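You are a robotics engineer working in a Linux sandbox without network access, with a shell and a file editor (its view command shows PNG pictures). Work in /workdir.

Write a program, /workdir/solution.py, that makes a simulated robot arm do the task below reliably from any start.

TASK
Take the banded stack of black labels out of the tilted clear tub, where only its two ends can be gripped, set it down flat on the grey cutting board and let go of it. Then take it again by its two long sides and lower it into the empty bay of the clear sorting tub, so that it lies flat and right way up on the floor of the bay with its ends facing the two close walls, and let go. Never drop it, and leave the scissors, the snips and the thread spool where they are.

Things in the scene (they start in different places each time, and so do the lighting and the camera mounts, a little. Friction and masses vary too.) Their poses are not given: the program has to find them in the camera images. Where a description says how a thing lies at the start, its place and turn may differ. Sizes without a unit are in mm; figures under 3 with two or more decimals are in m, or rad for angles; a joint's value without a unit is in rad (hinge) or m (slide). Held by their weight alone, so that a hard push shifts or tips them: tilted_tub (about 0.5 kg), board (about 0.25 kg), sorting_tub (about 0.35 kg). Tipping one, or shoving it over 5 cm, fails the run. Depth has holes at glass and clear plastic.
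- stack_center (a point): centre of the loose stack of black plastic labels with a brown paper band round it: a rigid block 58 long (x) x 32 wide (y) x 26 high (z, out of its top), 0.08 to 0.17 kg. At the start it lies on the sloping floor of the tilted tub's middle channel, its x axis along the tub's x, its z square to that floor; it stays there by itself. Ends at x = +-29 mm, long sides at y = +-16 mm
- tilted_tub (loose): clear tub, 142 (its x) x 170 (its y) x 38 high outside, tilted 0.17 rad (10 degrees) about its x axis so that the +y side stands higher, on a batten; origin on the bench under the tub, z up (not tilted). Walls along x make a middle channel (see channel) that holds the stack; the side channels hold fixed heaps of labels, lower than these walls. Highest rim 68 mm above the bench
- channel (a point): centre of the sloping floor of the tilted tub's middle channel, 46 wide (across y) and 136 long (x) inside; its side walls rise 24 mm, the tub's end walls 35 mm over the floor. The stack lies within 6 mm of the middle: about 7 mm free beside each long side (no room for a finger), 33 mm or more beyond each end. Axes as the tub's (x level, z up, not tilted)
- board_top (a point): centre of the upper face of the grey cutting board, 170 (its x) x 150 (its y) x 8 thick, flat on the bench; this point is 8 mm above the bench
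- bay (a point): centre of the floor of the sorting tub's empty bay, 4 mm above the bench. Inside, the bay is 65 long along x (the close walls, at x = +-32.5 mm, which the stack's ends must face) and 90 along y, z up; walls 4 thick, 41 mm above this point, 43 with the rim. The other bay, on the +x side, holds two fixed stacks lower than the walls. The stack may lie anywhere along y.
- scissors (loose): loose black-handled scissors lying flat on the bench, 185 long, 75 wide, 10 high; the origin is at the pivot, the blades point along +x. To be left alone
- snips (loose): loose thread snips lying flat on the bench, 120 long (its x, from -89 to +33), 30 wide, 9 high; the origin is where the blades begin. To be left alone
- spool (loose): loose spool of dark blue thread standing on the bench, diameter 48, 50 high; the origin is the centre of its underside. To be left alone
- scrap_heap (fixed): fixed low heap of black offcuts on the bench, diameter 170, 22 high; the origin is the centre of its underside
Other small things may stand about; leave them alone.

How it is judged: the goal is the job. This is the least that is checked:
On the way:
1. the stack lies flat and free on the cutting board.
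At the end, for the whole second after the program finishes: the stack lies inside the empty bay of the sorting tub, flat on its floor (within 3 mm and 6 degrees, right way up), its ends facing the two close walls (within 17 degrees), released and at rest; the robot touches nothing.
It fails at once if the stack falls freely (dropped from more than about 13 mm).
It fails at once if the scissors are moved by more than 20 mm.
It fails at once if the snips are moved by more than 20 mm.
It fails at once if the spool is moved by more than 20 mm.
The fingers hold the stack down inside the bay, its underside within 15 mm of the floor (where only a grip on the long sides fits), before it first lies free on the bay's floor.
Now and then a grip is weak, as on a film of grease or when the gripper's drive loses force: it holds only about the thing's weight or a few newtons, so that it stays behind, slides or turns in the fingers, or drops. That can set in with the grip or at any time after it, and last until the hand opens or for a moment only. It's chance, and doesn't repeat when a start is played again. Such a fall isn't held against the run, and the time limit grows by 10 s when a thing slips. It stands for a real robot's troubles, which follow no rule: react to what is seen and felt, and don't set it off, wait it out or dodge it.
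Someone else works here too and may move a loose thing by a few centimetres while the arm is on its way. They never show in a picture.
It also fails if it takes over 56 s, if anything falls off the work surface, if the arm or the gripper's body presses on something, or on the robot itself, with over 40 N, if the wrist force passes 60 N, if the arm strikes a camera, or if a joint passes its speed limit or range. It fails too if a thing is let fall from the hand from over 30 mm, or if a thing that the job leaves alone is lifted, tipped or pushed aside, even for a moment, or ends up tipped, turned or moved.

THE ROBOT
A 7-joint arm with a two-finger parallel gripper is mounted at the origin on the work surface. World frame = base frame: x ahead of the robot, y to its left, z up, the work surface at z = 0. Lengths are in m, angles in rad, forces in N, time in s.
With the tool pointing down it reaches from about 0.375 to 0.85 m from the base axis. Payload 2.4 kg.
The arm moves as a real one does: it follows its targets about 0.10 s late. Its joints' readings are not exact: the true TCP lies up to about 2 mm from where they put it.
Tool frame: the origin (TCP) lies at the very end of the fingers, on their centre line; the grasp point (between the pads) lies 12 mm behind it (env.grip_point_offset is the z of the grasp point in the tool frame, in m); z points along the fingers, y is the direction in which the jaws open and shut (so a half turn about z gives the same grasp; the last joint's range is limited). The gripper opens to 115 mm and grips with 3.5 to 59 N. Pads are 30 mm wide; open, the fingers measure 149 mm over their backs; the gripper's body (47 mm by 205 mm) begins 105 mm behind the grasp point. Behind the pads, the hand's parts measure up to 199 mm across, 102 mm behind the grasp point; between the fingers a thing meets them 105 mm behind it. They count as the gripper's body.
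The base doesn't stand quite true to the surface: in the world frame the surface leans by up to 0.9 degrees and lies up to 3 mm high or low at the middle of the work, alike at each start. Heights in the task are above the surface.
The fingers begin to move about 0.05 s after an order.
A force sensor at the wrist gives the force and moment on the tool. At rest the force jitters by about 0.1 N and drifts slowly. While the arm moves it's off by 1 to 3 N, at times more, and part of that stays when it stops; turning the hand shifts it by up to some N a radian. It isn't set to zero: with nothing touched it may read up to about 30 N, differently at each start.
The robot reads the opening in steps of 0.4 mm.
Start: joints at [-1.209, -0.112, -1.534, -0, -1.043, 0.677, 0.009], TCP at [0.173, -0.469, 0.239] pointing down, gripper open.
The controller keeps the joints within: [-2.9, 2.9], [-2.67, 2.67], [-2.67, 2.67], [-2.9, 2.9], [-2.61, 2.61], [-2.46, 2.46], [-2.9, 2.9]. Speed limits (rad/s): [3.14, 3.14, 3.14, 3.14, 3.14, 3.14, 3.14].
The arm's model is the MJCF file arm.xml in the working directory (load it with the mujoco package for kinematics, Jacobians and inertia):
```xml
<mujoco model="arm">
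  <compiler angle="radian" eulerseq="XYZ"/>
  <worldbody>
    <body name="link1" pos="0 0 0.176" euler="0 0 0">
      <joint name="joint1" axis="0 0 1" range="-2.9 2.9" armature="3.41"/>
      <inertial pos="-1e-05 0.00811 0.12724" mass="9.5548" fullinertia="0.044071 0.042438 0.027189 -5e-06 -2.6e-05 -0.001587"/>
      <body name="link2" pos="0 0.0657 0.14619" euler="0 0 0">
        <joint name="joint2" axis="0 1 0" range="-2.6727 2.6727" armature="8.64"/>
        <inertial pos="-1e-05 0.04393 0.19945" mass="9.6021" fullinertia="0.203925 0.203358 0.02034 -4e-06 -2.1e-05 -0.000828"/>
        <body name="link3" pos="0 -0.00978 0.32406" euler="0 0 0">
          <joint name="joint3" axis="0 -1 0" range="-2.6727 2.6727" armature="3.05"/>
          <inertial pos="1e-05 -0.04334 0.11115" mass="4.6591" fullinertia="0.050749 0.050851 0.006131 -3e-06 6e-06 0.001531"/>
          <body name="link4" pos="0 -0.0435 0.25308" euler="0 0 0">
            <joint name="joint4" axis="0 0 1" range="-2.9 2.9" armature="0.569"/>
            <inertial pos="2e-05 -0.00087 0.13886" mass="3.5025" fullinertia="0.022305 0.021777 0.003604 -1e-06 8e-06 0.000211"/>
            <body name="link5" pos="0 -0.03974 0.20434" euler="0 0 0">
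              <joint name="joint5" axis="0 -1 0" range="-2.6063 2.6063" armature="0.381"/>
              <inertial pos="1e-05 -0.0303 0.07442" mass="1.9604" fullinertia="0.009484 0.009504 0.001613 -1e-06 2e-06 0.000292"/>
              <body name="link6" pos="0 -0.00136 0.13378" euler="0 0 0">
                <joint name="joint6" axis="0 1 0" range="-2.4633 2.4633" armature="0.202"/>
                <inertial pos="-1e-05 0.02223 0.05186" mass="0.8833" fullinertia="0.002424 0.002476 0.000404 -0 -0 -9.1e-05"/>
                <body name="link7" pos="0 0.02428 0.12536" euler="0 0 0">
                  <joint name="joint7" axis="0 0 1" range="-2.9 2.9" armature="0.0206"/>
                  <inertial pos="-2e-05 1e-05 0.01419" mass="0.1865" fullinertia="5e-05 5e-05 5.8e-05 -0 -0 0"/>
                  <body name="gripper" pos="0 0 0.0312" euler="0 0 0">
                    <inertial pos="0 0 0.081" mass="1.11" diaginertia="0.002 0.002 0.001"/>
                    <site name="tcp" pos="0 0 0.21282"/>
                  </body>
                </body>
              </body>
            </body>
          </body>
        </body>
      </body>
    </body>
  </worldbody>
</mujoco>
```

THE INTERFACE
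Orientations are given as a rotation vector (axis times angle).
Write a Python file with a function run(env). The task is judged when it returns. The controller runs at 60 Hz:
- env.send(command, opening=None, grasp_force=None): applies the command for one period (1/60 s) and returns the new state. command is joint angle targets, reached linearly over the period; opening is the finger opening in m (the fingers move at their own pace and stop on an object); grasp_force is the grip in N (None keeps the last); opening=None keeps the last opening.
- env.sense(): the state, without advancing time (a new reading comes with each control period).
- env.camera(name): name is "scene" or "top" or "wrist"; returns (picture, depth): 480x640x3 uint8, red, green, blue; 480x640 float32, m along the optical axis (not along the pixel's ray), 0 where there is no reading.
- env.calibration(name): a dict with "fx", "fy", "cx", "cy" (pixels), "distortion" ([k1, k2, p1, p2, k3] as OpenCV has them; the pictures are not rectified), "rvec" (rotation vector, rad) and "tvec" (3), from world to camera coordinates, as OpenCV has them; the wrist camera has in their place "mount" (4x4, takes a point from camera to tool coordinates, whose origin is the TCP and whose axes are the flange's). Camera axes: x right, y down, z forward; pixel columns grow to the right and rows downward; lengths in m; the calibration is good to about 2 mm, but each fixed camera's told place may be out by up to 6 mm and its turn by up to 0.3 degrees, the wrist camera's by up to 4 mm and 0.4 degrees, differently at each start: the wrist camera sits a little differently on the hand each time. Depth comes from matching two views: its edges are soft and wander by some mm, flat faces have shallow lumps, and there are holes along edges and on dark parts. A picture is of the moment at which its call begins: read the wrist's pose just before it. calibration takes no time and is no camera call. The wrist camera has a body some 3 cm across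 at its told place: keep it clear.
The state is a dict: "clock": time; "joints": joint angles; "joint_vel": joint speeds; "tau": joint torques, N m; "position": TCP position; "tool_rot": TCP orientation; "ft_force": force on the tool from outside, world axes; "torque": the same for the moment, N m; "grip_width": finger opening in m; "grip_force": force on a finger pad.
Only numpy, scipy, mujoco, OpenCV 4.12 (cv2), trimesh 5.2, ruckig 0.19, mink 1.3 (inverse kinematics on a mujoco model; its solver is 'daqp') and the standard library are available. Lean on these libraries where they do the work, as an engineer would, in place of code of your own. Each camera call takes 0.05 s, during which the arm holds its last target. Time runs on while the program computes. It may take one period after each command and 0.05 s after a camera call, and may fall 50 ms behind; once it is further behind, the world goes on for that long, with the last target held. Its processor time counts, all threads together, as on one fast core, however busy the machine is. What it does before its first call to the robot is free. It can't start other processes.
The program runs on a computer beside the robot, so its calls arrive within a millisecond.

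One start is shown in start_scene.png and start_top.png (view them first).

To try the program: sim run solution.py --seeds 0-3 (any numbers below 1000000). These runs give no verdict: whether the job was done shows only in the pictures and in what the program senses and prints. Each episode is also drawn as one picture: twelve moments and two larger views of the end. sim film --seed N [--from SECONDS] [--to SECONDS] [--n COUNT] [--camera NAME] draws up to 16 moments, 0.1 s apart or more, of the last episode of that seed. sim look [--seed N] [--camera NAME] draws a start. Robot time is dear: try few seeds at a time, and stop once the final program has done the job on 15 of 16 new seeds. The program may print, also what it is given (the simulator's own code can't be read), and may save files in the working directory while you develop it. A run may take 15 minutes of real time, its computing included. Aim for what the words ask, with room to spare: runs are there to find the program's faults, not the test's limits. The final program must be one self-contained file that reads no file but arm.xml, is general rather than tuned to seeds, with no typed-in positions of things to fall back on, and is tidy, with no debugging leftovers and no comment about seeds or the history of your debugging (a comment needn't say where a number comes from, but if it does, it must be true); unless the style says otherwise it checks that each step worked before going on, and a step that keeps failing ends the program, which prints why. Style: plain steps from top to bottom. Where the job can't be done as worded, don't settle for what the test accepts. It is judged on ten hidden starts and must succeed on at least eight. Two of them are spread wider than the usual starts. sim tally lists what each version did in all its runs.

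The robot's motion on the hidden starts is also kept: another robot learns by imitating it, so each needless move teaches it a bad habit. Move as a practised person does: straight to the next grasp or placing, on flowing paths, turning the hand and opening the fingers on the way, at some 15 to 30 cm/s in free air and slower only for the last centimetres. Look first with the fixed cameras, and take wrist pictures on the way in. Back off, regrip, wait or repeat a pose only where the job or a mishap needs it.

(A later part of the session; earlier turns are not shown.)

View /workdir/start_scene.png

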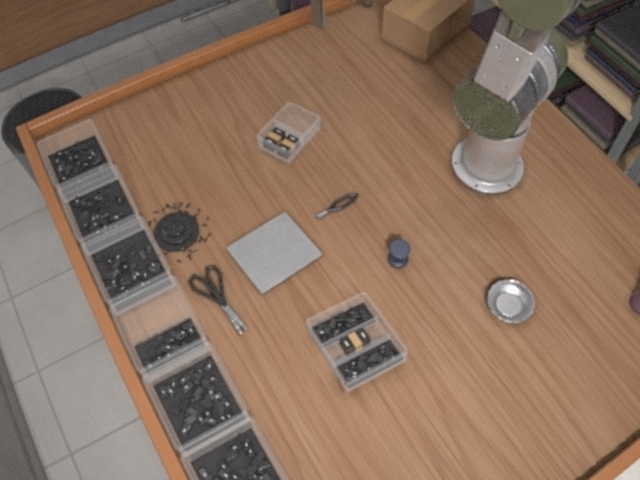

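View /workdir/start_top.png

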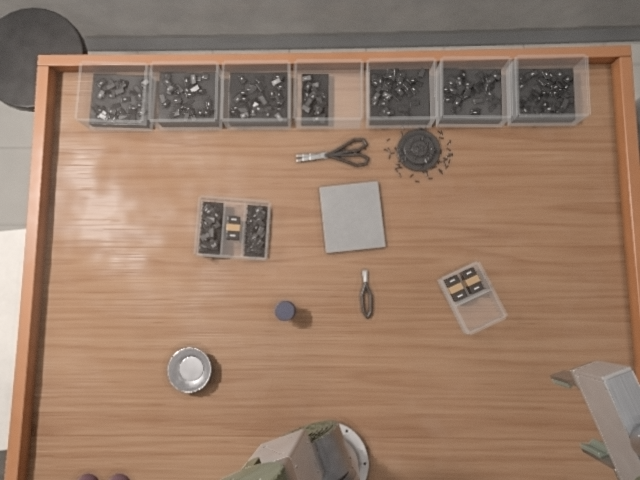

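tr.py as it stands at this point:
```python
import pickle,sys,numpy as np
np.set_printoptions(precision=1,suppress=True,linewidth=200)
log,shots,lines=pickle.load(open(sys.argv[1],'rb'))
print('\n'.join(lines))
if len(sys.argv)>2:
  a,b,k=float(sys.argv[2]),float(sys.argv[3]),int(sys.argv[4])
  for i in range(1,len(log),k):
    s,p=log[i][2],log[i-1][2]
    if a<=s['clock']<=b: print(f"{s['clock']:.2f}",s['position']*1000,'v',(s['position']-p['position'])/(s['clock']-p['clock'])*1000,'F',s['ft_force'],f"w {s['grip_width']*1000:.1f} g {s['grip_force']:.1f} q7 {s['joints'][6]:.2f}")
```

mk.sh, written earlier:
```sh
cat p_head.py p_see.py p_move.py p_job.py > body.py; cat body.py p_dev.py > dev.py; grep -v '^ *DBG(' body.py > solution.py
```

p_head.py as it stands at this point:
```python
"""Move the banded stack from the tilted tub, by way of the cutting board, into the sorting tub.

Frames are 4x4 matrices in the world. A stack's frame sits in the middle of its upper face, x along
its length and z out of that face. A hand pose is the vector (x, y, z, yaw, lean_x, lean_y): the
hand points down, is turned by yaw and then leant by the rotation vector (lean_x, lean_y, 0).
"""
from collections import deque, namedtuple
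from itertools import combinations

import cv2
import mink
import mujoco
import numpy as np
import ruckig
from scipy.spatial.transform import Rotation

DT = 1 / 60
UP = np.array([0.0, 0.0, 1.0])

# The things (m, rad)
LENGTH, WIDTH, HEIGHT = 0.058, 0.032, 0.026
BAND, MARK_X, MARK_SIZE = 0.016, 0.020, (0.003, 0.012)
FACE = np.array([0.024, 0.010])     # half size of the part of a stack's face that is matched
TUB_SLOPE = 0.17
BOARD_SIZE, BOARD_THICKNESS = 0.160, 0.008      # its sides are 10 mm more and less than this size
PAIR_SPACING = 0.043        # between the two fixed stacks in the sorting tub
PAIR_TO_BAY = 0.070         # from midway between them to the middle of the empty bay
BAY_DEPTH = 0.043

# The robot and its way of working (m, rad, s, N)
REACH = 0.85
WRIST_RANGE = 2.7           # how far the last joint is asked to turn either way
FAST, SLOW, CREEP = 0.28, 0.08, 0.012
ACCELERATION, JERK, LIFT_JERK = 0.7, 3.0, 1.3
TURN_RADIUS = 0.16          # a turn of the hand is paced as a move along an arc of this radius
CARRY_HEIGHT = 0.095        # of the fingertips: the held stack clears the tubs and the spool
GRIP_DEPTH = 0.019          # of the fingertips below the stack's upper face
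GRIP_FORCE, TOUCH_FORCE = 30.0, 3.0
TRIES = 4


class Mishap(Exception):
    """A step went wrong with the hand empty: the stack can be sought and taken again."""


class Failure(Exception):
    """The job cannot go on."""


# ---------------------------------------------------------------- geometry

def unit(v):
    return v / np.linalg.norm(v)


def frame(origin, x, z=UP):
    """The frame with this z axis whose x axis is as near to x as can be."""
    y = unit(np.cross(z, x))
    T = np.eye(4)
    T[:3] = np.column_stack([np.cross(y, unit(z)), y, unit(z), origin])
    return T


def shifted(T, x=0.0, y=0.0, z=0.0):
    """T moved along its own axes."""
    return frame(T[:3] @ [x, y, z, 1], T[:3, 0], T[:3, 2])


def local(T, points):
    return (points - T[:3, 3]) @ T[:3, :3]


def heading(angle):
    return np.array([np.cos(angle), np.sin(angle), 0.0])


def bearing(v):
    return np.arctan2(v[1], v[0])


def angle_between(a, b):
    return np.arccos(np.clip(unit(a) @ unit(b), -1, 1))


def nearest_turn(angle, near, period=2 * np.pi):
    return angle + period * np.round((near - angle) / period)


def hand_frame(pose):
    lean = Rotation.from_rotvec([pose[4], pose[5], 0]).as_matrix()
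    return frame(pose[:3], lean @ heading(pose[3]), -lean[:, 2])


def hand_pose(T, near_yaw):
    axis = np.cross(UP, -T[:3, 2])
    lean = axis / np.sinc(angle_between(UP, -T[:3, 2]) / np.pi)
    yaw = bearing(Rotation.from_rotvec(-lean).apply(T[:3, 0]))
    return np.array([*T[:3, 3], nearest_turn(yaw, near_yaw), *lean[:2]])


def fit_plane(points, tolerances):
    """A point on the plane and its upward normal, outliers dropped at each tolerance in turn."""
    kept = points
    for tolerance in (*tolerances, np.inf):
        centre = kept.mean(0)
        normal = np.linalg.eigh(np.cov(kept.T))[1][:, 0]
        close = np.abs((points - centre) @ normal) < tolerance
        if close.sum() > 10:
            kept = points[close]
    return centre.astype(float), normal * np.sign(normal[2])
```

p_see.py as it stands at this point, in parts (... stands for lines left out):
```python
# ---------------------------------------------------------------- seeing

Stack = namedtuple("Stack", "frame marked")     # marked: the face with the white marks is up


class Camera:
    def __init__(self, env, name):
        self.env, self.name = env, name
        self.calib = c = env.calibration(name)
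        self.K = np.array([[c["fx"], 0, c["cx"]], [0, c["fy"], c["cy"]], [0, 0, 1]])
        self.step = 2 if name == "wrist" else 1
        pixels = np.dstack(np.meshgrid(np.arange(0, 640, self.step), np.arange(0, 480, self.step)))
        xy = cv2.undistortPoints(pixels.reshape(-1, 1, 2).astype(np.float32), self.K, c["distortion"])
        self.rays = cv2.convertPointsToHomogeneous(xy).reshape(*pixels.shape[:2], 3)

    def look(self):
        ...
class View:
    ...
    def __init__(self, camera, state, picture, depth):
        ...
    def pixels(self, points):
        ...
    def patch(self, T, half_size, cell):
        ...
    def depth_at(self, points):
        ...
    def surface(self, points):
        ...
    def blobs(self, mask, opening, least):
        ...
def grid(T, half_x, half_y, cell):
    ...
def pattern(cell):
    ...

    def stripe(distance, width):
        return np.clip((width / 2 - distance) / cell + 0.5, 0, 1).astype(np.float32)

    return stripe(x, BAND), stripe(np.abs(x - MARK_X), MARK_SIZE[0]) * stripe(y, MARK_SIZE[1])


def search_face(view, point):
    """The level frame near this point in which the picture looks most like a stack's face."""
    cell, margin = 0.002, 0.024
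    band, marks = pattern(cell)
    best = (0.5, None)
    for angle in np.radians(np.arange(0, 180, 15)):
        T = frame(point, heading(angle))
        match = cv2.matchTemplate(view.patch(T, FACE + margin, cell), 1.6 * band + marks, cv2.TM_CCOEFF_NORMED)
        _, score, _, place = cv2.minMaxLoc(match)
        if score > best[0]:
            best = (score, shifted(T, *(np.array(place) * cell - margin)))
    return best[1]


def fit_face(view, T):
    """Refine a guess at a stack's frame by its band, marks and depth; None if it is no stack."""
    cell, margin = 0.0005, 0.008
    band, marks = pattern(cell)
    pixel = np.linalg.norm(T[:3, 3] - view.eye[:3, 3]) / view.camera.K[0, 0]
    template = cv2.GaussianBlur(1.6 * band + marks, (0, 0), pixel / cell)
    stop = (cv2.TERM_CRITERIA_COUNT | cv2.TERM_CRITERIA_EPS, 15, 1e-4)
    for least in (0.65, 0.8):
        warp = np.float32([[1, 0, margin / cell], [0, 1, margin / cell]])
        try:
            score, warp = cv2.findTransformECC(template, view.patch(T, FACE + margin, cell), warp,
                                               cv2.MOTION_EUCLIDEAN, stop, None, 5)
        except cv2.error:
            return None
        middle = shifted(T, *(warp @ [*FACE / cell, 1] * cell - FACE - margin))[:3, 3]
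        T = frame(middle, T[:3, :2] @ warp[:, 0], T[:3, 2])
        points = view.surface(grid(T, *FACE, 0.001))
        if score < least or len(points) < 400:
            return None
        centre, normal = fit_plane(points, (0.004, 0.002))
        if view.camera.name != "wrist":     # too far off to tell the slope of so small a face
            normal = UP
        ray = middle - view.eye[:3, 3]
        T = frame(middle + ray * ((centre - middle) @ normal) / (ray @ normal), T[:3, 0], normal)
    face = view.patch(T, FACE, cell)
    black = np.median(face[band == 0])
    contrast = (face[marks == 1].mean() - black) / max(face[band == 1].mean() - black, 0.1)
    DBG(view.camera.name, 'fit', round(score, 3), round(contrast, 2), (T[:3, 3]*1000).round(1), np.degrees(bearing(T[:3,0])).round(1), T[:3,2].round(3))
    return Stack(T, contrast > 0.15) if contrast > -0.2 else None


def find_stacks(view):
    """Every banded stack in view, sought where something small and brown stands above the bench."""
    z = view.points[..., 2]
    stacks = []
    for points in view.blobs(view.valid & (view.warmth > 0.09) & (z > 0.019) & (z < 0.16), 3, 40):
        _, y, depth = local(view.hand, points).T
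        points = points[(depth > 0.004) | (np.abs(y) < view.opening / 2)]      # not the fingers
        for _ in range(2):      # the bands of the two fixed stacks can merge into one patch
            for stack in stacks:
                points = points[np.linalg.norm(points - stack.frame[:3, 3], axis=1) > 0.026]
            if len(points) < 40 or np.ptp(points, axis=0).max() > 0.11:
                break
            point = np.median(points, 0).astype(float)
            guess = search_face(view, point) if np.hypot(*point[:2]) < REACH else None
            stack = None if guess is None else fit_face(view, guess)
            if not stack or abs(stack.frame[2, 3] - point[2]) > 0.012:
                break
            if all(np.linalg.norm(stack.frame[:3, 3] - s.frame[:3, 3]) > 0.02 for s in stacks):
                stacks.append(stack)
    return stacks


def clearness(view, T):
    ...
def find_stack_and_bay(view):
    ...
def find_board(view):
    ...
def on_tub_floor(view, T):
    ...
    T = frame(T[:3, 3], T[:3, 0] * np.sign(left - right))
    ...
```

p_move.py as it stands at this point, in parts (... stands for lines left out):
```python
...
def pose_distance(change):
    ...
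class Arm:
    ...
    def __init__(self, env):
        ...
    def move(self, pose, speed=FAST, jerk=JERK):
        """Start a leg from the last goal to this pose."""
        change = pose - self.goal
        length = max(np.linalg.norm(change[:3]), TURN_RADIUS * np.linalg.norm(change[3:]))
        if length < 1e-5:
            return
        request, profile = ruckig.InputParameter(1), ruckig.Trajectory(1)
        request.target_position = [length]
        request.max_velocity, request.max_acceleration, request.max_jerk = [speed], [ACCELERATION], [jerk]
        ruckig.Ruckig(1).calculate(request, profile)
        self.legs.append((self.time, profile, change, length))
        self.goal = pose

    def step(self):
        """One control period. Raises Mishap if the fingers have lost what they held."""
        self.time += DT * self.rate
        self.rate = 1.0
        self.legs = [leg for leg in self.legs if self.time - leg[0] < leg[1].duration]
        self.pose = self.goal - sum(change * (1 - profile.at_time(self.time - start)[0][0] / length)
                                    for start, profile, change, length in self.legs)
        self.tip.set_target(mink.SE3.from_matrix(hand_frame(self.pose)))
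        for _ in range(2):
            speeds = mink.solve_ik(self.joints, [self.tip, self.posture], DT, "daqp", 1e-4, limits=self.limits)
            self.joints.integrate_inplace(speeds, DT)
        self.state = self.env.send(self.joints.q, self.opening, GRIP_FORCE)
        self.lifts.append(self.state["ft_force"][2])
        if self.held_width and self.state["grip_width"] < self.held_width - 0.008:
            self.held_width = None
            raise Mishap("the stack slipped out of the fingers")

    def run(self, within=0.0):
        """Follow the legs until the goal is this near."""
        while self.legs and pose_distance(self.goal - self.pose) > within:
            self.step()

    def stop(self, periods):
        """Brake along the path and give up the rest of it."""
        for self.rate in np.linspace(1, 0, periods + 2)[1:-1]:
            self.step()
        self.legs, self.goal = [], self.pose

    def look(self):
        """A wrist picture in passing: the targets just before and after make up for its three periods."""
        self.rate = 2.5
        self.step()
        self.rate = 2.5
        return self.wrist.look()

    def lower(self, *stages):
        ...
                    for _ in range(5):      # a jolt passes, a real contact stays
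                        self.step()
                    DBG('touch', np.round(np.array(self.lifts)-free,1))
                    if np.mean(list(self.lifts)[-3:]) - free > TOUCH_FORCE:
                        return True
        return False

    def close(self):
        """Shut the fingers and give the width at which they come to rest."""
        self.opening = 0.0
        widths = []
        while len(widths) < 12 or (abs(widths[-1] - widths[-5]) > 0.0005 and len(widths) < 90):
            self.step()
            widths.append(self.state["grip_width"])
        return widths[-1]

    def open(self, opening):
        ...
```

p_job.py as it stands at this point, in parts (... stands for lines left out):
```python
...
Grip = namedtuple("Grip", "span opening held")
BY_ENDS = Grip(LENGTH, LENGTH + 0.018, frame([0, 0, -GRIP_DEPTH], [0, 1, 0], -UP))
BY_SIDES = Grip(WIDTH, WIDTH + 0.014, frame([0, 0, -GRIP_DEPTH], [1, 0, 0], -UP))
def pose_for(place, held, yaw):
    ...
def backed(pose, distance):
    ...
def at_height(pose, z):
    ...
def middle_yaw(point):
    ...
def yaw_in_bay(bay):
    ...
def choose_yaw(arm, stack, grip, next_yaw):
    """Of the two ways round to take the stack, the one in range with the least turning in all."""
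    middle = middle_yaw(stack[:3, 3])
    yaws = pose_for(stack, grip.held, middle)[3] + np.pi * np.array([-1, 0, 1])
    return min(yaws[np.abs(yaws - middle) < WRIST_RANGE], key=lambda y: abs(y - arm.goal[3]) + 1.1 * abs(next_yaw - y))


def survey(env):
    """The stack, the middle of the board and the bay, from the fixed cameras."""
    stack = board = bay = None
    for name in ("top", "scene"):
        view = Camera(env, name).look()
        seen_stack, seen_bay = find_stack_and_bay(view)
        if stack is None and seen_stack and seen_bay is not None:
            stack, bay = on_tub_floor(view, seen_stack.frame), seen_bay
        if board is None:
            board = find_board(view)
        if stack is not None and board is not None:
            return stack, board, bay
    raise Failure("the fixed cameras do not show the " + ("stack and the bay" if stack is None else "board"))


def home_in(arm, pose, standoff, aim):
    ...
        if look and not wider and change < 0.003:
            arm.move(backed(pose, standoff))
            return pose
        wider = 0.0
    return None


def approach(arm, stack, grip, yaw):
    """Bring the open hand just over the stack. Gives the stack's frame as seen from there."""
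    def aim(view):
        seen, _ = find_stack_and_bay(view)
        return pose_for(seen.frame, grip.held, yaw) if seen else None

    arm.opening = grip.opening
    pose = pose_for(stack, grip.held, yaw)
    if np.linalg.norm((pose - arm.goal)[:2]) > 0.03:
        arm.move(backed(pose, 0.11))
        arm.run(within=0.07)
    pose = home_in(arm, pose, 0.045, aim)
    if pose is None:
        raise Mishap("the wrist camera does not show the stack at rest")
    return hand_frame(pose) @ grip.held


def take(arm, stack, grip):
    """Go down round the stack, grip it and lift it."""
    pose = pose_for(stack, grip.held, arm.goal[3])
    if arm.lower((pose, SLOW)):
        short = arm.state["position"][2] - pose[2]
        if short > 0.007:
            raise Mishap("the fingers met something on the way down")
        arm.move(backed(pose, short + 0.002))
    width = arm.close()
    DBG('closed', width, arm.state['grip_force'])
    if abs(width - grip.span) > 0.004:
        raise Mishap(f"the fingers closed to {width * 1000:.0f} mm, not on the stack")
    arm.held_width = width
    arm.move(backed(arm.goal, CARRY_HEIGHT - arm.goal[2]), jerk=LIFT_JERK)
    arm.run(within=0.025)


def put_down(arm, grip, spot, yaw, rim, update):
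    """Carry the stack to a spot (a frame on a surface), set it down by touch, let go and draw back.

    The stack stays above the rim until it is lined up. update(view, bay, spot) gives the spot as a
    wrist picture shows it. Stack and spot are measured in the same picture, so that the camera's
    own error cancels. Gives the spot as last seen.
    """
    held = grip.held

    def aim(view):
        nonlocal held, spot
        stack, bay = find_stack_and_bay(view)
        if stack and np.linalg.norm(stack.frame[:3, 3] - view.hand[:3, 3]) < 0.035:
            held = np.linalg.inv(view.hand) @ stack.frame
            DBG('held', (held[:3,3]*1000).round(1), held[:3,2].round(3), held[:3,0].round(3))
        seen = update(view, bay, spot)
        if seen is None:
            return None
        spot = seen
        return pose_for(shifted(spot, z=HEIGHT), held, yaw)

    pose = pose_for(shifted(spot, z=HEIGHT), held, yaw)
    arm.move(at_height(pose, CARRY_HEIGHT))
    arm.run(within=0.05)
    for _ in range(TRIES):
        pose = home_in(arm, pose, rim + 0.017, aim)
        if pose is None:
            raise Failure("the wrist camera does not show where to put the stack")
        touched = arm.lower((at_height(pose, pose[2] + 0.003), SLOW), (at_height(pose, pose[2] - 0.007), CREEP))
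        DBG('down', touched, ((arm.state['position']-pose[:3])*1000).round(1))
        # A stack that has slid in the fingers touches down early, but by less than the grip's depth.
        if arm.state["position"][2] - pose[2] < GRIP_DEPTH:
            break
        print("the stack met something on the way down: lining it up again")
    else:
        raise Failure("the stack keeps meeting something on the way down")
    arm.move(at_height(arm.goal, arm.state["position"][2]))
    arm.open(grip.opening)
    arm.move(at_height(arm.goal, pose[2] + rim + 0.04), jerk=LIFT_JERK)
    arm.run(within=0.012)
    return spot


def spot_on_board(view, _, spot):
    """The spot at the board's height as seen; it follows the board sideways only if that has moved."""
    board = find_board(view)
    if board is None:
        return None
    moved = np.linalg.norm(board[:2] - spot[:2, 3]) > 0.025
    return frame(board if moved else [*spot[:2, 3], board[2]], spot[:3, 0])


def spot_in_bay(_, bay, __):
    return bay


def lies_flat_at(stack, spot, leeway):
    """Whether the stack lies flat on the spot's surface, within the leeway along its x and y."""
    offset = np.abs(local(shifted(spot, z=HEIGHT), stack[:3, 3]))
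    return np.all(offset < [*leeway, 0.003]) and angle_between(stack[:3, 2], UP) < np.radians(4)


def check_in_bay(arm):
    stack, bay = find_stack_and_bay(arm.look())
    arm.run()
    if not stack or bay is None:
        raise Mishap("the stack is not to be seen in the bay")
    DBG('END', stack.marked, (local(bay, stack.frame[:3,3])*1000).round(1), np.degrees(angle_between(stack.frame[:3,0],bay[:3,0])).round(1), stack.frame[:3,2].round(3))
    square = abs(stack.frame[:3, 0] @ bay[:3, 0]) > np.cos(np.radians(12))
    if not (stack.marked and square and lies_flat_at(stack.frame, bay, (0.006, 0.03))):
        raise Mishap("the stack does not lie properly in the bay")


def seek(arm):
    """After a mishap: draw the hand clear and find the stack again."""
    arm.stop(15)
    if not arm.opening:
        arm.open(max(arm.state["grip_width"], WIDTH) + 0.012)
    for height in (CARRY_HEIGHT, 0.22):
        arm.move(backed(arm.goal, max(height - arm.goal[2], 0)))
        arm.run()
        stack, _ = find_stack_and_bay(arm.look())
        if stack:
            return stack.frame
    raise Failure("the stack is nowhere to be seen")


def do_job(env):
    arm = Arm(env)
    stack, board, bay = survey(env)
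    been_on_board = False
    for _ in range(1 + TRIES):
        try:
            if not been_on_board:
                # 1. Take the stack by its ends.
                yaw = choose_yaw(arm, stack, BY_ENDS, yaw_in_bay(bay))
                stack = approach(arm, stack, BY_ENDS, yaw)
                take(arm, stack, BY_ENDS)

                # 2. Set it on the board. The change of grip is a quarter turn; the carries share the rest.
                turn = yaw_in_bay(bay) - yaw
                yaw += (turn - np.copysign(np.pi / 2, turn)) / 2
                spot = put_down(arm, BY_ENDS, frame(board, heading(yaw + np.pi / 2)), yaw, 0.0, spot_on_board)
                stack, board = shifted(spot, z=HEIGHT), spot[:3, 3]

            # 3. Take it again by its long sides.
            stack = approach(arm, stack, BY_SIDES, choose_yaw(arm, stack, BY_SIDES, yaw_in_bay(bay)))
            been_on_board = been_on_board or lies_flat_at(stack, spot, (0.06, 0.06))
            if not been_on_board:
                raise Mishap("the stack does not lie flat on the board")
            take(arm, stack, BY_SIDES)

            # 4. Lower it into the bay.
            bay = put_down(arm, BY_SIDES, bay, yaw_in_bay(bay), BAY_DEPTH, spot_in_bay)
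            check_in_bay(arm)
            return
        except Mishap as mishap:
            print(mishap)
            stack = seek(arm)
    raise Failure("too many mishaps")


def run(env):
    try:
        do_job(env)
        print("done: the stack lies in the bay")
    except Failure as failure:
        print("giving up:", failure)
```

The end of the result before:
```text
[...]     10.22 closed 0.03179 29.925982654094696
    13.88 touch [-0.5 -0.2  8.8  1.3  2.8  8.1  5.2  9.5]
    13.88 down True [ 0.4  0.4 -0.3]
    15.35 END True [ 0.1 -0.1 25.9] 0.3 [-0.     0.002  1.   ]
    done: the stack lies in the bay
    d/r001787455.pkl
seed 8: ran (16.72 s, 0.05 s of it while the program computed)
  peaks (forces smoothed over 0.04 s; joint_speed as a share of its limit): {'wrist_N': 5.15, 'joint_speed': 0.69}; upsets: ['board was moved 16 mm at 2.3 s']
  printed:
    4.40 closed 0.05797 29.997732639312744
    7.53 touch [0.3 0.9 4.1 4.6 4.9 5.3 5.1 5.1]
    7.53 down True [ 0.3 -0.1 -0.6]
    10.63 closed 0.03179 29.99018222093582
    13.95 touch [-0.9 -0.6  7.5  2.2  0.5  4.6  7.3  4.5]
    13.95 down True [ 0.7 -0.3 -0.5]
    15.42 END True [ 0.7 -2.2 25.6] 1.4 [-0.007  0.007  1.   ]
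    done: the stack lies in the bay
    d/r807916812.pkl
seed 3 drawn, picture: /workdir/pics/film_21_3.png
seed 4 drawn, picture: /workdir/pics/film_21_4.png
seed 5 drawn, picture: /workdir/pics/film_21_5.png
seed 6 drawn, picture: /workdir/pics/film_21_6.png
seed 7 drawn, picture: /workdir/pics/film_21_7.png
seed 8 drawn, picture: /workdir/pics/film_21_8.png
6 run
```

```bash
cd /workdir; python tr.py d/r037478553.pkl 3.3 8 4 | grep -v 'wrist\|top'; sim film --seed 3 --from 3.4 --to 7.4 --n 12 --camera wrist
cat > rim.py <<'E'
import pickle,sys,glob,numpy as np
DBG=lambda *a:0
exec(open('p_head.py').read()+open('p_see.py').read())
class E:
    def __init__(s,c): s.c=c
    def calibration(s,n): return s.c
for f in sorted(glob.glob('d/r*.pkl')):
    log,shots,lines=pickle.load(open(f,'rb')); n,s,r,c=shots[-1]
    v=View(Camera(E(c),n),s,*r); st,b=find_stack_and_bay(v)
    if b is None: continue
    T=shifted(b,z=.043); d=v.depth_at(grid(T,.13,.07,.00025)); h=d==0
    x=np.arange(-520,521)*.25; y=np.arange(-280,281)*.25
    col=h[200:360].mean(0)>.5; row=h[:,700:880].mean(1)>.9
    near=h[260:300].mean(0)>.5
    print(f,'far',x[col].max(),'near',x[near].min(),'tub centre',(x[col].max()+x[near].min())/2,'sides',y[row].min(),y[row].max())
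E
python rim.py
```

```text
2.20 aim 0 2.0 [ 0.5787 -0.3261  0.0314  1.741   0.163   0.0194]
2.40 aim 1 0.3 [ 0.5785 -0.3261  0.0313  1.7404  0.1621  0.0238]
3.52 closed 0.05797 30.000716149806976
5.45 aim 0 0.3 [ 0.5795 -0.3279  0.031   1.7441  0.1739  0.0221]
5.78 aim 1 0.3 [ 0.5795 -0.328   0.0309  1.745   0.1677  0.0223]
6.90 closed 0.05797 29.999965131282806
9.70 held [  0.8  -0.2 -18.6] [-0.    -0.002 -1.   ] [ 0.024  1.    -0.002]
9.70 aim 0 31.5 [0.4464 0.114  0.0214 1.465  0.0002 0.0022]
10.18 held [  0.7  -0.2 -18.7] [ 0.013  0.002 -1.   ] [0.023 1.    0.002]
10.18 aim 1 0.8 [ 0.4466  0.1143  0.0211  1.465   0.013  -0.0034]
11.13 touch [0.6 0.5 9.1 4.6 2.5 8.2 8.6 7.7]
11.13 down True [ 0.6  0.1 -0. ]
12.80 aim 0 2.3 [ 0.4486  0.1147  0.0209  3.0471 -0.0072 -0.0058]
13.13 aim 1 1.2 [ 0.4495  0.1154  0.0209  3.0442 -0.0023 -0.0047]
14.22 closed 0.03179 29.98960018157959
15.90 held [ -0.3  -0.3 -18.6] [ 0.003  0.002 -1.   ] [ 1.    -0.018  0.003]
15.90 aim 0 5.7 [0.3968 0.31   0.0171 2.7868 0.0032 0.0019]
16.15 held [ -0.3  -0.2 -18.7] [ 0.     0.005 -1.   ] [ 1.   -0.02  0.  ]
16.15 aim 1 0.3 [ 0.3968  0.31    0.017   2.7852  0.0044 -0.0014]
17.65 touch [0.  0.2 3.2 6.7 2.3 4.3 8.4 6.4]
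17.65 down True [ 0.4  0.3 -0.6]
19.12 END True [-0.1  1.4 25.8] 178.5 [-0.003  0.005  1.   ]
3.32 [ 577.9 -325.5   30.9] v [ -0.   -1.2 -12.7] F [ 2.1 -0.2 -0.6] w 71.8 g 0.0 q7 0.79
3.38 [ 578.3 -325.9   31. ] v [ 9.9 -9.1  8.3] F [ 2.  -0.3 -0.3] w 64.7 g 0.0 q7 0.79
3.45 [ 578.7 -326.3   31.4] v [ 2.1 -2.8  0.2] F [ 2.2 -0.5 -0.1] w 58.0 g 30.0 q7 0.79
3.52 [ 578.7 -326.3   31.4] v [-0.3 -0.1  0.1] F [ 2.3 -0.4  1.5] w 58.0 g 30.0 q7 0.79
3.58 [ 578.7 -326.3   31.4] v [-0.2  0.1 -0.1] F [ 2.  -0.5  1.8] w 58.0 g 30.0 q7 0.79
3.65 [ 578.7 -326.3   31.3] v [ 0.   0.3 -3.4] F [ 2.2 -0.5  0.7] w 58.0 g 8.5 q7 0.79
3.72 [ 578.7 -326.2   31. ] v [-0.7  1.1 -1.6] F [ 2.3 -0.4  0.1] w 58.0 g 5.9 q7 0.79
3.78 [ 578.6 -326.2   31.1] v [-0.8 -0.2  0.3] F [ 2.1 -0.3 -0.4] w 58.0 g 5.8 q7 0.79
3.85 [ 578.6 -326.2   31.1] v [-0.1 -0.   1.8] F [ 2.  -0.3 -1. ] w 58.0 g 5.8 q7 0.79
3.92 [ 578.  -325.7   32.3] v [-17.4  11.4  32.4] F [ 2.7  0.  -1.3] w 58.0 g 5.8 q7 0.79
3.98 [ 577.1 -325.3   36.5] v [-5.5 -0.4 82.6] F [ 1.9 -0.3 -1.7] w 58.0 g 5.8 q7 0.79
4.05 [ 578.1 -326.1   43.9] v [ 26.  -18.2 125.2] F [ 1.7 -0.2 -1. ] w 58.0 g 5.8 q7 0.79
4.12 [ 580.2 -327.6   53. ] v [ 29.4 -24.5 139.4] F [ 2.9 -0.2 -0.2] w 44.5 g 0.0 q7 0.79
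4.18 [ 581.3 -329.4   62. ] v [  8.7 -30.3 128.2] F [ 2.8  0.1 -0.5] w 28.0 g 0.0 q7 0.79
4.25 [ 581.4 -331.6   69.2] v [  0.5 -31.   96.3] F [ 2.4 -0.6  0.4] w 11.6 g 0.0 q7 0.79
4.32 [ 581.3 -333.    74. ] v [ -3.9 -14.2  55.5] F [ 2.4 -0.4  0.4] w 2.6 g 0.0 q7 0.79
4.38 [ 580.8 -333.4   76.1] v [-9.5 -3.2 19.3] F [ 2.  -0.5  0.3] w 0.7 g 0.0 q7 0.79
4.45 [ 580.2 -333.4   76.3] v [-10.    1.6  -5.2] F [ 2.  -0.3  0.2] w 3.4 g 0.0 q7 0.79
4.52 [ 579.5 -333.2   75.8] v [-7.4  2.8 -4.7] F [ 1.9  0.  -0.6] w 10.1 g 0.0 q7 0.79
4.58 [ 579.5 -333.3   76.1] v [ 4.9 -5.1  7.6] F [ 2.1 -0.2 -0. ] w 18.0 g 0.0 q7 0.79
4.65 [ 579.7 -333.5   76.4] v [-1.2 -0.1 -0.7] F [ 2.4 -0.1  0.1] w 26.2 g 0.0 q7 0.79
4.72 [ 579.3 -333.3   76. ] v [-6.2  3.8 -6. ] F [ 2.1  0.1 -0.4] w 34.4 g 0.0 q7 0.79
4.78 [ 579.3 -333.3   76. ] v [ 2.9 -2.6  4.3] F [ 2.1 -0.1 -0.3] w 41.1 g 0.0 q7 0.80
4.85 [ 579.5 -333.5   76.3] v [ 1.8 -1.2  2.5] F [ 2.2  0.1 -0. ] w 43.4 g 0.0 q7 0.80
4.92 [ 579.3 -333.4   76.1] v [-5.2  3.5 -4.4] F [ 2.2 -0.  -0.3] w 43.8 g 0.0 q7 0.80
4.98 [ 578.6 -333.    76.1] v [-12.4   5.8   4. ] F [ 1.9  0.1 -1. ] w 44.1 g 0.0 q7 0.80
5.05 [ 578.3 -333.1   77.7] v [ 3.4 -8.9 38.6] F [ 2.2 -0.  -1.4] w 44.1 g 0.0 q7 0.80
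5.12 [ 579.1 -334.2   82. ] v [ 12.5 -18.3  76. ] F [ 2.6 -0.4 -0.8] w 44.1 g 0.0 q7 0.80
5.18 [ 580.  -335.5   87.4] v [ 14.9 -19.8  82. ] F [ 2.1 -0.4 -0.1] w 44.1 g 0.0 q7 0.80
5.25 [ 580.8 -336.6   92.1] v [  7.7 -13.5  61.6] F [ 2.4 -0.7  0.3] w 44.1 g 0.0 q7 0.80
5.32 [ 581.  -337.2   95. ] v [ 1.8 -5.3 30.1] F [ 2.5 -0.5  0.5] w 44.1 g 0.0 q7 0.80
5.38 [ 580.8 -337.1   95.6] v [-6.2  4.5 -0.7] F [ 2.5 -0.4  0.1] w 44.1 g 0.0 q7 0.80
5.55 [ 580.3 -336.7   95.4] v [ 7.1 -6.   8.6] F [ 2.6 -0.3 -0.3] w 48.2 g 0.0 q7 0.80
5.62 [ 580.3 -336.8   95.5] v [-5.   2.5 -3.1] F [ 2.8 -0.  -0.2] w 55.4 g 0.0 q7 0.80
5.68 [ 579.5 -337.    95.2] v [ -8.7 -15.   -7. ] F [1.8 0.5 0.4] w 63.6 g 0.0 q7 0.80
5.75 [ 579.2 -337.9   93.3] v [-16.4   4.2 -42.5] F [ 2.7 -0.5  0.9] w 71.4 g 0.0 q7 0.79
5.87 [ 580.4 -337.2   85.9] v [ 26.   -2.3 -69.3] F [ 2.9  0.  -0.2] w 75.5 g 0.0 q7 0.79
5.93 [ 580.5 -336.9   81.4] v [ -4.8   5.1 -67.9] F [2.3 0.3 0.1] w 75.9 g 0.0 q7 0.79
6.00 [ 580.1 -336.5   77.1] v [ -8.9   9.1 -59.5] F [ 1.9 -0.1 -0.7] w 75.9 g 0.0 q7 0.79
6.07 [ 579.6 -336.1   73.9] v [ -1.1   1.2 -42.3] F [ 2.  -0.1  0. ] w 75.9 g 0.0 q7 0.79
6.13 [ 580.1 -336.6   70.7] v [  7.6  -7.7 -54.9] F [ 2.4 -0.5  0.5] w 75.9 g 0.0 q7 0.79
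6.20 [ 580.1 -336.3   65.8] v [ -4.9  13.7 -83.3] F [ 2.1 -1.1  0.5] w 75.9 g 0.0 q7 0.78
6.27 [ 579.5 -334.5   59.6] v [ -9.7  31.4 -95.2] F [ 2.   0.4 -0.2] w 75.9 g 0.0 q7 0.78
6.33 [ 579.1 -332.6   53.5] v [ -2.9  25.2 -88.9] F [ 1.9  0.2 -0.8] w 75.9 g 0.0 q7 0.78
6.40 [ 579.2 -331.4   48. ] v [  4.2  16.3 -78.6] F [ 2.4  0.3 -0.7] w 75.9 g 0.0 q7 0.78
6.47 [ 579.5 -330.3   42.9] v [  3.9  15.2 -75.7] F [ 2.4 -0.4 -0.2] w 75.9 g 0.0 q7 0.78
6.53 [ 579.5 -329.2   37.9] v [ -2.   17.  -73.7] F [ 1.9 -0.  -0.1] w 75.9 g 0.0 q7 0.78
6.60 [ 579.1 -328.1   33.6] v [ -7.   15.6 -58.5] F [ 2.4 -0.   0.1] w 75.9 g 0.0 q7 0.78
6.67 [ 578.7 -327.4   30.9] v [ -3.5   7.7 -28.3] F [ 2.2  0.2 -0.6] w 74.4 g 0.0 q7 0.78
6.73 [ 579.  -327.4   30.3] v [ 7.6 -4.6  1.6] F [ 2.2  0.1 -0.4] w 68.4 g 0.0 q7 0.78
6.80 [ 579.6 -327.9   30.8] v [ 8.6 -6.4  8. ] F [ 2.2 -0.3  0. ] w 60.6 g 0.0 q7 0.78
6.87 [ 579.7 -328.    30.9] v [-0.2 -0.1  0.1] F [ 2.1 -0.4  1.8] w 58.0 g 30.0 q7 0.78
6.93 [ 579.7 -328.    30.9] v [-0.1 -0.  -0.2] F [ 2.1 -0.5  2.1] w 58.0 g 30.0 q7 0.78
7.00 [ 579.8 -328.    30.9] v [0.3 0.1 0.1] F [ 2.1 -0.5  2. ] w 58.0 g 30.0 q7 0.78
7.07 [ 579.7 -328.    30.9] v [0.1 0.  0. ] F [ 1.9 -0.6  2.1] w 58.0 g 30.0 q7 0.78
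7.13 [ 579.7 -328.    30.9] v [-0.2 -0.  -0.1] F [ 2.2 -0.2  2. ] w 58.0 g 30.0 q7 0.78
7.20 [ 579.7 -328.    30.9] v [-0.  -0.2 -0.1] F [ 2.3 -0.   2.1] w 58.0 g 30.0 q7 0.78
7.27 [ 579.6 -328.1   31. ] v [-8.3  0.4  4.4] F [ 2.5 -0.7 -1.7] w 58.0 g 30.0 q7 0.78
7.33 [ 577.9 -327.2   33.1] v [-27.3  16.   51.9] F [ 1.2 -0.2 -2.2] w 58.0 g 30.0 q7 0.78
7.40 [ 578.  -327.2   39.1] v [ 21.  -11.1 110.7] F [ 1.5  0.3 -2.5] w 58.0 g 30.0 q7 0.78
7.47 [ 580.3 -328.7   47.9] v [ 36.8 -25.7 140.7] F [ 2.7  0.2 -1.1] w 58.0 g 30.0 q7 0.78
7.53 [ 581.9 -330.5   57.3] v [ 14.1 -30.2 137.2] F [ 3.6 -0.3 -1. ] w 58.0 g 30.0 q7 0.78
7.60 [ 582.  -332.6   65.6] v [ -3.9 -29.9 119. ] F [ 2.2 -0.3 -0.6] w 58.0 g 30.0 q7 0.78
7.67 [ 581.6 -334.3   73. ] v [ -4.9 -23.9 104.9] F [ 2.  -0.6 -0.7] w 58.0 g 30.0 q7 0.78
7.73 [ 581.3 -335.5   79.4] v [ -5.9 -13.6  91.3] F [ 2.4 -0.9 -0.7] w 58.0 g 30.0 q7 0.79
7.80 [ 580.7 -335.5   84.8] v [-12.9  12.   74.2] F [ 2.3 -1.6 -0.9] w 58.0 g 30.0 q7 0.79
7.87 [ 579.8 -334.3   90.1] v [-11.7  11.5  83. ] F [ 3.1 -1.2 -1. ] w 58.0 g 30.0 q7 0.80
7.93 [ 576.8 -331.    95. ] v [-50.5  78.8  56.4] F [ 1.4 -1.9  0.6] w 58.0 g 30.0 q7 0.81
8.00 [ 574.2 -321.8   96.6] v [-40.2 172.4   8.6] F [ 2.4 -1.9 -0.6] w 58.0 g 30.0 q7 0.82
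picture: /workdir/pics/part_0_3.png
d/r001787455.pkl far 108.5 near -85.25 tub centre 11.625 sides -52.0 52.0
d/r037478553.pkl far 108.5 near -86.5 tub centre 11.0 sides -52.0 51.75
d/r403335104.pkl far 109.0 near -102.0 tub centre 3.5 sides -52.25 52.0
d/r416393147.pkl far 108.75 near -89.0 tub centre 9.875 sides -52.25 52.0
d/r604012440.pkl far 109.25 near -73.75 tub centre 17.75 sides -52.5 52.25
d/r771082881.pkl far 108.75 near -91.5 tub centre 8.625 sides -52.25 52.0
d/r807916812.pkl far 108.75 near -88.75 tub centre 10.0 sides -52.0 52.25
d/r808351160.pkl far 108.75 near -91.75 tub centre 8.5 sides -52.25 52.0
d/r848862489.pkl far 108.75 near -75.75 tub centre 16.5 sides -51.25 52.25
```

View /workdir/pics/part_0_3.png

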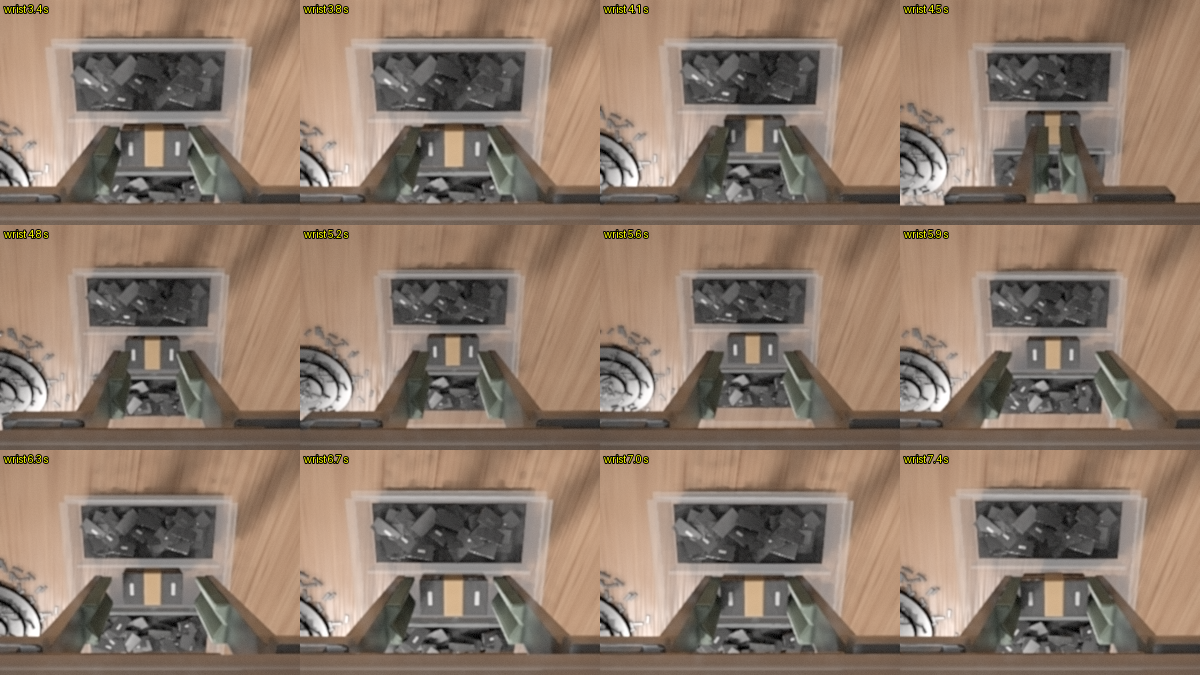

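```bash
cd /workdir; python - <<'E'
h=open('p_head.py').read()
h=h.replace("REACH = 0.85","INNER_REACH, REACH = 0.375, 0.85").replace('''class Failure(''','''class Blocked(Mishap):
    """The fingers found no room beside the stack."""


class Failure(''').replace("# from midway between them to the middle of the empty bay","# from midway between them to the middle of the empty bay, as measured")
open('p_head.py','w').write(h)

s=open('p_see.py').read()
s=s.replace('''def search_face(''','''def mark_contrast(view, T):
    """How far the marks stand out on the face at T, as a share of the band's contrast."""
    band, marks = pattern(0.0005)
    face = view.patch(T, FACE, 0.0005)
    black = np.median(face[band == 0])
    return (face[marks == 1].mean() - black) / max(face[band == 1].mean() - black, 0.1)


def search_face(''')
a=s.index("    face = view.patch(T, FACE, cell)\n"); b=s.index("def find_stacks")
s=s[:a]+'''    contrast = mark_contrast(view, T)
    DBG(view.camera.name, 'fit', round(score, 3), round(contrast, 2), (T[:3, 3]*1000).round(1), np.degrees(bearing(T[:3,0])).round(1), T[:3,2].round(3))
    if contrast > MARKED:
        return Stack(T, True)
    # Without marks, only the outline in depth tells where the middle is across the face.
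    _, y, z = local(T, view.surface(grid(T, FACE[0], WIDTH, 0.001))).T
    y = y[np.abs(z) < 0.002]
    if contrast < -MARKED or len(y) < 400:
        return None
    return Stack(shifted(T, y=np.mean(np.percentile(y, [5, 95]))), False)


'''+s[b:]
s=s.replace('''# marked: the face with the white marks is up
''','''# marked: the face with the white marks is up
MARKED = 0.15                                   # least mark_contrast of that face
''').replace("self.calib = c = env.calibration(name)","self.calib = c = dict(env.calibration(name))")
s=s.replace('''    def look(self):
        return View''','''    def shift_sideways(self, distance):
        """Correct the wrist camera's told place along the jaws."""
        self.calib["mount"] = frame([0, distance, 0], [1, 0, 0]) @ self.calib["mount"]

    def look(self):
        return View''')
open('p_see.py','w').write(s)

m=open('p_move.py').read()
m=m.replace("length = max(np.linalg.norm(change[:3]), TURN","length = np.hypot(np.linalg.norm(change[:3]), TURN")
m=m.replace('''    def step(self):''','''    def travel(self, pose, within):
        """Go in free air until this near to the pose, bending round the base where a line is too close."""
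        start, change = self.goal, pose - self.goal
        share = -start[:2] @ change[:2] / max(change[:2] @ change[:2], 1e-9)
        via = start + share * change
        if 0.2 < share < 0.8 and np.linalg.norm(via[:2]) < INNER_REACH:
            via[:2] = unit(via[:2]) * (INNER_REACH + 0.02)
            self.move(via)
            self.run(within=0.085)
        self.move(pose)
        self.run(within)

    def step(self):''')
m=m.replace('''    def run(self, within=0.0):
        """Follow the legs until the goal is this near."""
        while self.legs and pose_distance(self.goal - self.pose) > within:
''','''    def run(self, within=0.0, unless=lambda: False):
        """Follow the legs until the goal is this near."""
        while self.legs and pose_distance(self.goal - self.pose) > within and not unless():
''')
m=m.replace('''    def close(self):''','''    def grip_is_weak(self):
        return self.state["grip_force"] < GRIP_FORCE / 2

    def close(self):''')
open('p_move.py','w').write(m)

j=open('p_job.py').read()
j=j[:j.index('def approach')]+'''def approach(arm, stack, grip, yaw):
    """Bring the open hand just over the stack. Gives the stack as seen from there."""
    def aim(view):
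        nonlocal stack
        seen, _ = find_stack_and_bay(view)
        if not seen:
            return None
        stack = seen
        return pose_for(stack.frame, grip.held, yaw)

    arm.opening = grip.opening
    pose = pose_for(stack.frame, grip.held, yaw)
    if np.linalg.norm((pose - arm.goal)[:2]) > 0.03:
        arm.travel(backed(pose, 0.11), within=0.07)
    if home_in(arm, pose, 0.045, aim) is None:
        raise Mishap("the wrist camera does not show the stack at rest")
    return stack


def take(arm, pose, grip, height=CARRY_HEIGHT):
    """Go down to the pose, grip the stack and lift it. A grip that feels weak is taken afresh."""
    for _ in range(TRIES):
        if arm.lower((pose, SLOW)):
            short = arm.state["position"][2] - pose[2]
            if short > 0.007:
                raise Blocked("the fingers met something on the way down")
            pose = at_height(pose, pose[2] + short + 0.002)
            arm.move(pose)
        width = arm.close()
        DBG('closed', width, arm.state['grip_force'])
        if abs(width - grip.span) > 0.004:
            raise Mishap(f"the fingers closed to {width * 1000:.0f} mm, not on the stack")
        arm.held_width = width
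        arm.move(backed(pose, height - pose[2]), jerk=LIFT_JERK)
        arm.run(within=0.025, unless=arm.grip_is_weak)
        if not arm.grip_is_weak():
            return
        print("the grip is weak: putting the stack back to grip it afresh")
        arm.stop(8)
        arm.lower((pose, SLOW))
        arm.open(grip.opening)
    raise Failure("the grip stays weak")


def touch_down(arm, pose, early):
    """Lower the held stack by touch to about this pose; False if it is stopped well above it."""
    touched = arm.lower((at_height(pose, pose[2] + early), SLOW), (at_height(pose, pose[2] - 0.007), CREEP))
    DBG('down', touched, ((arm.state['position']-pose[:3])*1000).round(1))
    arm.move(at_height(arm.goal, arm.state["position"][2]))
    # A stack that has slid in the fingers touches down early, but by less than the grip's depth.
    return arm.state["position"][2] - pose[2] < GRIP_DEPTH


def let_go(arm, grip, distance):
    arm.open(grip.opening)
    arm.move(backed(arm.goal, distance), jerk=LIFT_JERK)
    arm.run(within=0.012)


def put_down(arm, grip, spot, yaw, rim, update):
    """Carry the stack to a spot (a frame on a surface), set it down and let go. Gives the spot as last seen.

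    The stack stays above the rim until it is lined up. update(view, bay, spot) gives the spot as a
    wrist picture shows it. Stack and spot are measured in the same picture, so that the camera's
    own error cancels.
    """
    held = Stack(grip.held, True)

    def aim(view):
        nonlocal held, spot
        stack, bay = find_stack_and_bay(view)
        if stack and np.linalg.norm(stack.frame[:3, 3] - view.hand[:3, 3]) < 0.035:
            held = Stack(np.linalg.inv(view.hand) @ stack.frame, stack.marked)
            DBG('held', (held[0][:3,3]*1000).round(1), held[0][:3,2].round(3), held[0][:3,0].round(3))
        seen = update(view, bay, spot)
        if seen is None:
            return None
        spot = seen
        return pose_for(shifted(spot, z=HEIGHT), held.frame, yaw)

    pose = pose_for(shifted(spot, z=HEIGHT), held.frame, yaw)
    arm.travel(at_height(pose, CARRY_HEIGHT), within=0.05)
    for _ in range(TRIES):
        pose = home_in(arm, pose, rim + 0.017, aim)
        if pose is None:
            raise Failure("the wrist camera does not show where to put the stack")
        if touch_down(arm, pose, early=0.003 if held.marked else 0.003 + WIDTH - HEIGHT):
            arm.wrist.shift_sideways(-held.frame[1, 3])     # the jaws had the stack centred
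            let_go(arm, grip, rim + 0.04)
            return spot
        print("the stack met something on the way down: lining it up again")
    raise Failure("the stack keeps meeting something on the way down")


def spot_on_board(view, _bay, spot):
    """The spot at the board's height as seen; it follows the board sideways only if that has moved."""
    board = find_board(view)
    if board is None:
        return None
    moved = np.linalg.norm(board[:2] - spot[:2, 3]) > 0.018
    return frame(board if moved else [*spot[:2, 3], board[2]], spot[:3, 0])


def spot_in_bay(_view, bay, _spot):
    return bay


def turn_over(arm, stack, spot):
    """Give a stack that has tumbled a quarter roll on the board, towards having its marks up."""
    stack = approach(arm, stack, BY_ENDS, choose_yaw(arm, stack, BY_ENDS, arm.goal[3]))
    if stack.marked:
        return stack
    half = (WIDTH + HEIGHT) / 4
    upright = pose_for(stack.frame, BY_ENDS.held, arm.goal[3])
    middle = shifted(stack.frame, z=-half)[:3, 3]
    front = -hand_frame(upright)[:3, 0]     # the side that the wrist camera sees

    def slanting_from(side):
        return backed(hand_pose(frame(middle, -front, -UP - side), upright[3]), 0.004)

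    # The face on the side that the hand comes from ends up on top.
    arm.move(backed(slanting_from(front), 0.045))
    arm.run()
    contrast = mark_contrast(arm.look(), frame(middle + half * front, stack.frame[:3, 0], front))
    DBG('side', contrast)
    side = front if contrast > MARKED else -front
    arm.move(backed(slanting_from(side), 0.045))
    arm.run(within=0.003)
    take(arm, slanting_from(side), BY_ENDS, height=middle[2] + 0.04)
    arm.move(at_height(slanting_from(-side), middle[2] + 0.025))
    arm.run(within=0.003)
    if not touch_down(arm, slanting_from(-side), early=0.008):
        raise Failure("the stack cannot be set down after rolling it")
    let_go(arm, BY_ENDS, 0.05)
    return Stack(shifted(spot, z=HEIGHT), contrast > MARKED)


def lies_right(stack, spot, leeway):
    """Whether the stack lies flat and marks up on the spot's surface, within the leeway along its x and y."""
    offset = np.abs(local(shifted(spot, z=HEIGHT), stack.frame[:3, 3]))
    flat = angle_between(stack.frame[:3, 2], UP) < np.radians(4)
    return stack.marked and flat and np.all(offset < [*leeway, 0.003])


def check_in_bay(arm):
    stack, bay = find_stack_and_bay(arm.look())
    arm.run()
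    if not stack or bay is None:
        raise Mishap("the stack is not to be seen in the bay")
    DBG('END', stack.marked, (local(bay, stack.frame[:3,3])*1000).round(1), np.degrees(angle_between(stack.frame[:3,0],bay[:3,0])).round(1), stack.frame[:3,2].round(3))
    square = abs(stack.frame[:3, 0] @ bay[:3, 0]) > np.cos(np.radians(12))
    if not (square and lies_right(stack, bay, (0.006, 0.03))):
        raise Mishap("the stack does not lie properly in the bay")


def seek(arm):
    """After a mishap: draw the hand clear and find the stack again."""
    arm.stop(15)
    if not arm.opening:
        arm.open(max(arm.state["grip_width"], WIDTH) + 0.014)
    for name, height in (("wrist", 0.08), ("wrist", 0.2), ("scene", 0.2), ("top", 0.2)):
        arm.move(backed(arm.goal, max(height - arm.goal[2], 0)))
        arm.run()
        stack, bay = find_stack_and_bay(arm.look() if name == "wrist" else Camera(arm.env, name).look())
        if stack and (name == "wrist" or bay is not None):
            return stack
    raise Failure("the stack is nowhere to be seen")


def do_job(env):
    arm = Arm(env)
    stack, board, bay = survey(env)
    been_on_board = False
    for _ in range(1 + TRIES):
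        try:
            if not been_on_board:
                # 1. Take the stack by its ends.
                yaw = choose_yaw(arm, stack, BY_ENDS, yaw_in_bay(bay))
                stack = approach(arm, stack, BY_ENDS, yaw)
                take(arm, pose_for(stack.frame, BY_ENDS.held, yaw), BY_ENDS)

                # 2. Set it on the board. The change of grip is a quarter turn; the carries share the rest.
                turn = yaw_in_bay(bay) - yaw
                yaw += (turn - np.copysign(np.pi / 2, turn)) / 2
                spot = put_down(arm, BY_ENDS, frame(board, heading(yaw + np.pi / 2)), yaw, 0.0, spot_on_board)
                stack, board = Stack(shifted(spot, z=HEIGHT), stack.marked), spot[:3, 3]
                for _ in range(3):
                    if not stack.marked:    # only after a fall
                        stack = turn_over(arm, stack, spot)

            # 3. Take it again by its long sides.
            yaw = choose_yaw(arm, stack, BY_SIDES, yaw_in_bay(bay))
            stack = approach(arm, stack, BY_SIDES, yaw)
            been_on_board = been_on_board or lies_right(stack, spot, (0.06, 0.06))
            if not (been_on_board and stack.marked):
                raise Mishap("the stack does not lie flat and right way up")
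            take(arm, pose_for(stack.frame, BY_SIDES.held, yaw), BY_SIDES)

            # 4. Lower it into the bay.
            bay = put_down(arm, BY_SIDES, bay, yaw_in_bay(bay), BAY_DEPTH, spot_in_bay)
            check_in_bay(arm)
            return
        except Mishap as mishap:
            print(mishap)
            stack = seek(arm)
            if isinstance(mishap, Blocked) or not stack.marked:
                been_on_board = False
    raise Failure("too many mishaps")


def run(env):
    try:
        do_job(env)
        print("done: the stack lies in the bay")
    except Failure as failure:
        print("giving up:", failure)
'''
j=j.replace('''    middle = middle_yaw(stack[:3, 3])
    yaws = pose_for(stack, grip''','''    middle = middle_yaw(stack.frame[:3, 3])
    yaws = pose_for(stack.frame, grip''').replace("stack, bay = on_tub_floor(view, seen_stack.frame), seen_bay","stack, bay = Stack(on_tub_floor(view, seen_stack.frame), True), seen_bay")
open('p_job.py','w').write(j)
E
sh mk.sh
# test-only variant: gently lay the stack on its side on the board first, then let the normal recovery handle it
cat > p_roll.py <<'E'

def _tumble(arm, spot, sign):
    stack = approach(arm, Stack(shifted(spot, z=HEIGHT), True), BY_ENDS, arm.goal[3])
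    upright = pose_for(stack.frame, BY_ENDS.held, arm.goal[3]); middle = shifted(stack.frame, z=-0.0145)[:3, 3]
    front = -hand_frame(upright)[:3, 0]; side=sign*front
    sl=lambda side: backed(hand_pose(frame(middle, -front, -UP - side), upright[3]), 0.004)
    arm.move(backed(sl(side), 0.045)); arm.run(); take(arm, sl(side), BY_ENDS, height=middle[2] + 0.04)
    arm.move(at_height(sl(-side), middle[2] + 0.025)); arm.run(within=.003); touch_down(arm, sl(-side), .008); let_go(arm, BY_ENDS, .05)
    arm.move(backed(upright,.06)); arm.run()
_pd=put_down; _n=[0]
def put_down(arm,grip,*a):
    spot=_pd(arm,grip,*a); _n[0]+=1
    if _n[0]==1:
        for _ in range(ROLLS): _tumble(arm,spot,SIGN)
        raise Mishap('test: stack tumbled')
    return spot
E
(cat dev.py p_roll.py; echo 'SIGN=1;ROLLS=1') > roll.py; sim run roll.py --seeds 9
```

```text
seed 9: ran (38.03 s, 0.18 s of it while the program computed)
  peaks (forces smoothed over 0.04 s; joint_speed as a share of its limit): {'wrist_N': 8.75, 'joint_speed': 0.73}; upsets: ['board was moved 22 mm at 4.8 s']
  printed:
    3.56 closed 0.05797 29.963322579860687
    7.06 touch [ 1.3  2.   6.9  2.6  9.6  7.1 10.1 10.3]
    7.06 down True [ 0.4 -0.2 -0.4]
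    10.28 closed 0.057595999999999994 29.993966817855835
    12.99 touch [2.2 2.6 3.4 3.7 4.1 4.8 5.5 5.8]
    12.99 down True [ 0.1 -0.9  4.4]
    test: stack tumbled
    16.91 closed 0.05797 29.958027005195618
    19.43 touch [ 1.3  1.2  8.5  3.2  2.3 10.5  6.  10. ]
    19.43 down True [ 0.6 -0.3  5.4]
    21.59 side -0.011867713
    24.02 closed 0.057595999999999994 29.998784959316254
    27.38 down False [ 0.3 -0.1 -4.8]
    31.61 closed 0.03179 29.88945186138153
    35.14 touch [-0.4  0.   6.7  3.9  1.5  2.2  5.7  7. ]
    35.14 down True [ 0.7  0.3 -0.6]
    36.61 END True [ 0.8  0.1 25.4] 0.7 [-0.011 -0.006  1.   ]
    done: the stack lies in the bay
    d/r313270062.pkl
seed 9 drawn, picture: /workdir/pics/film_22_9.png
1 run
```

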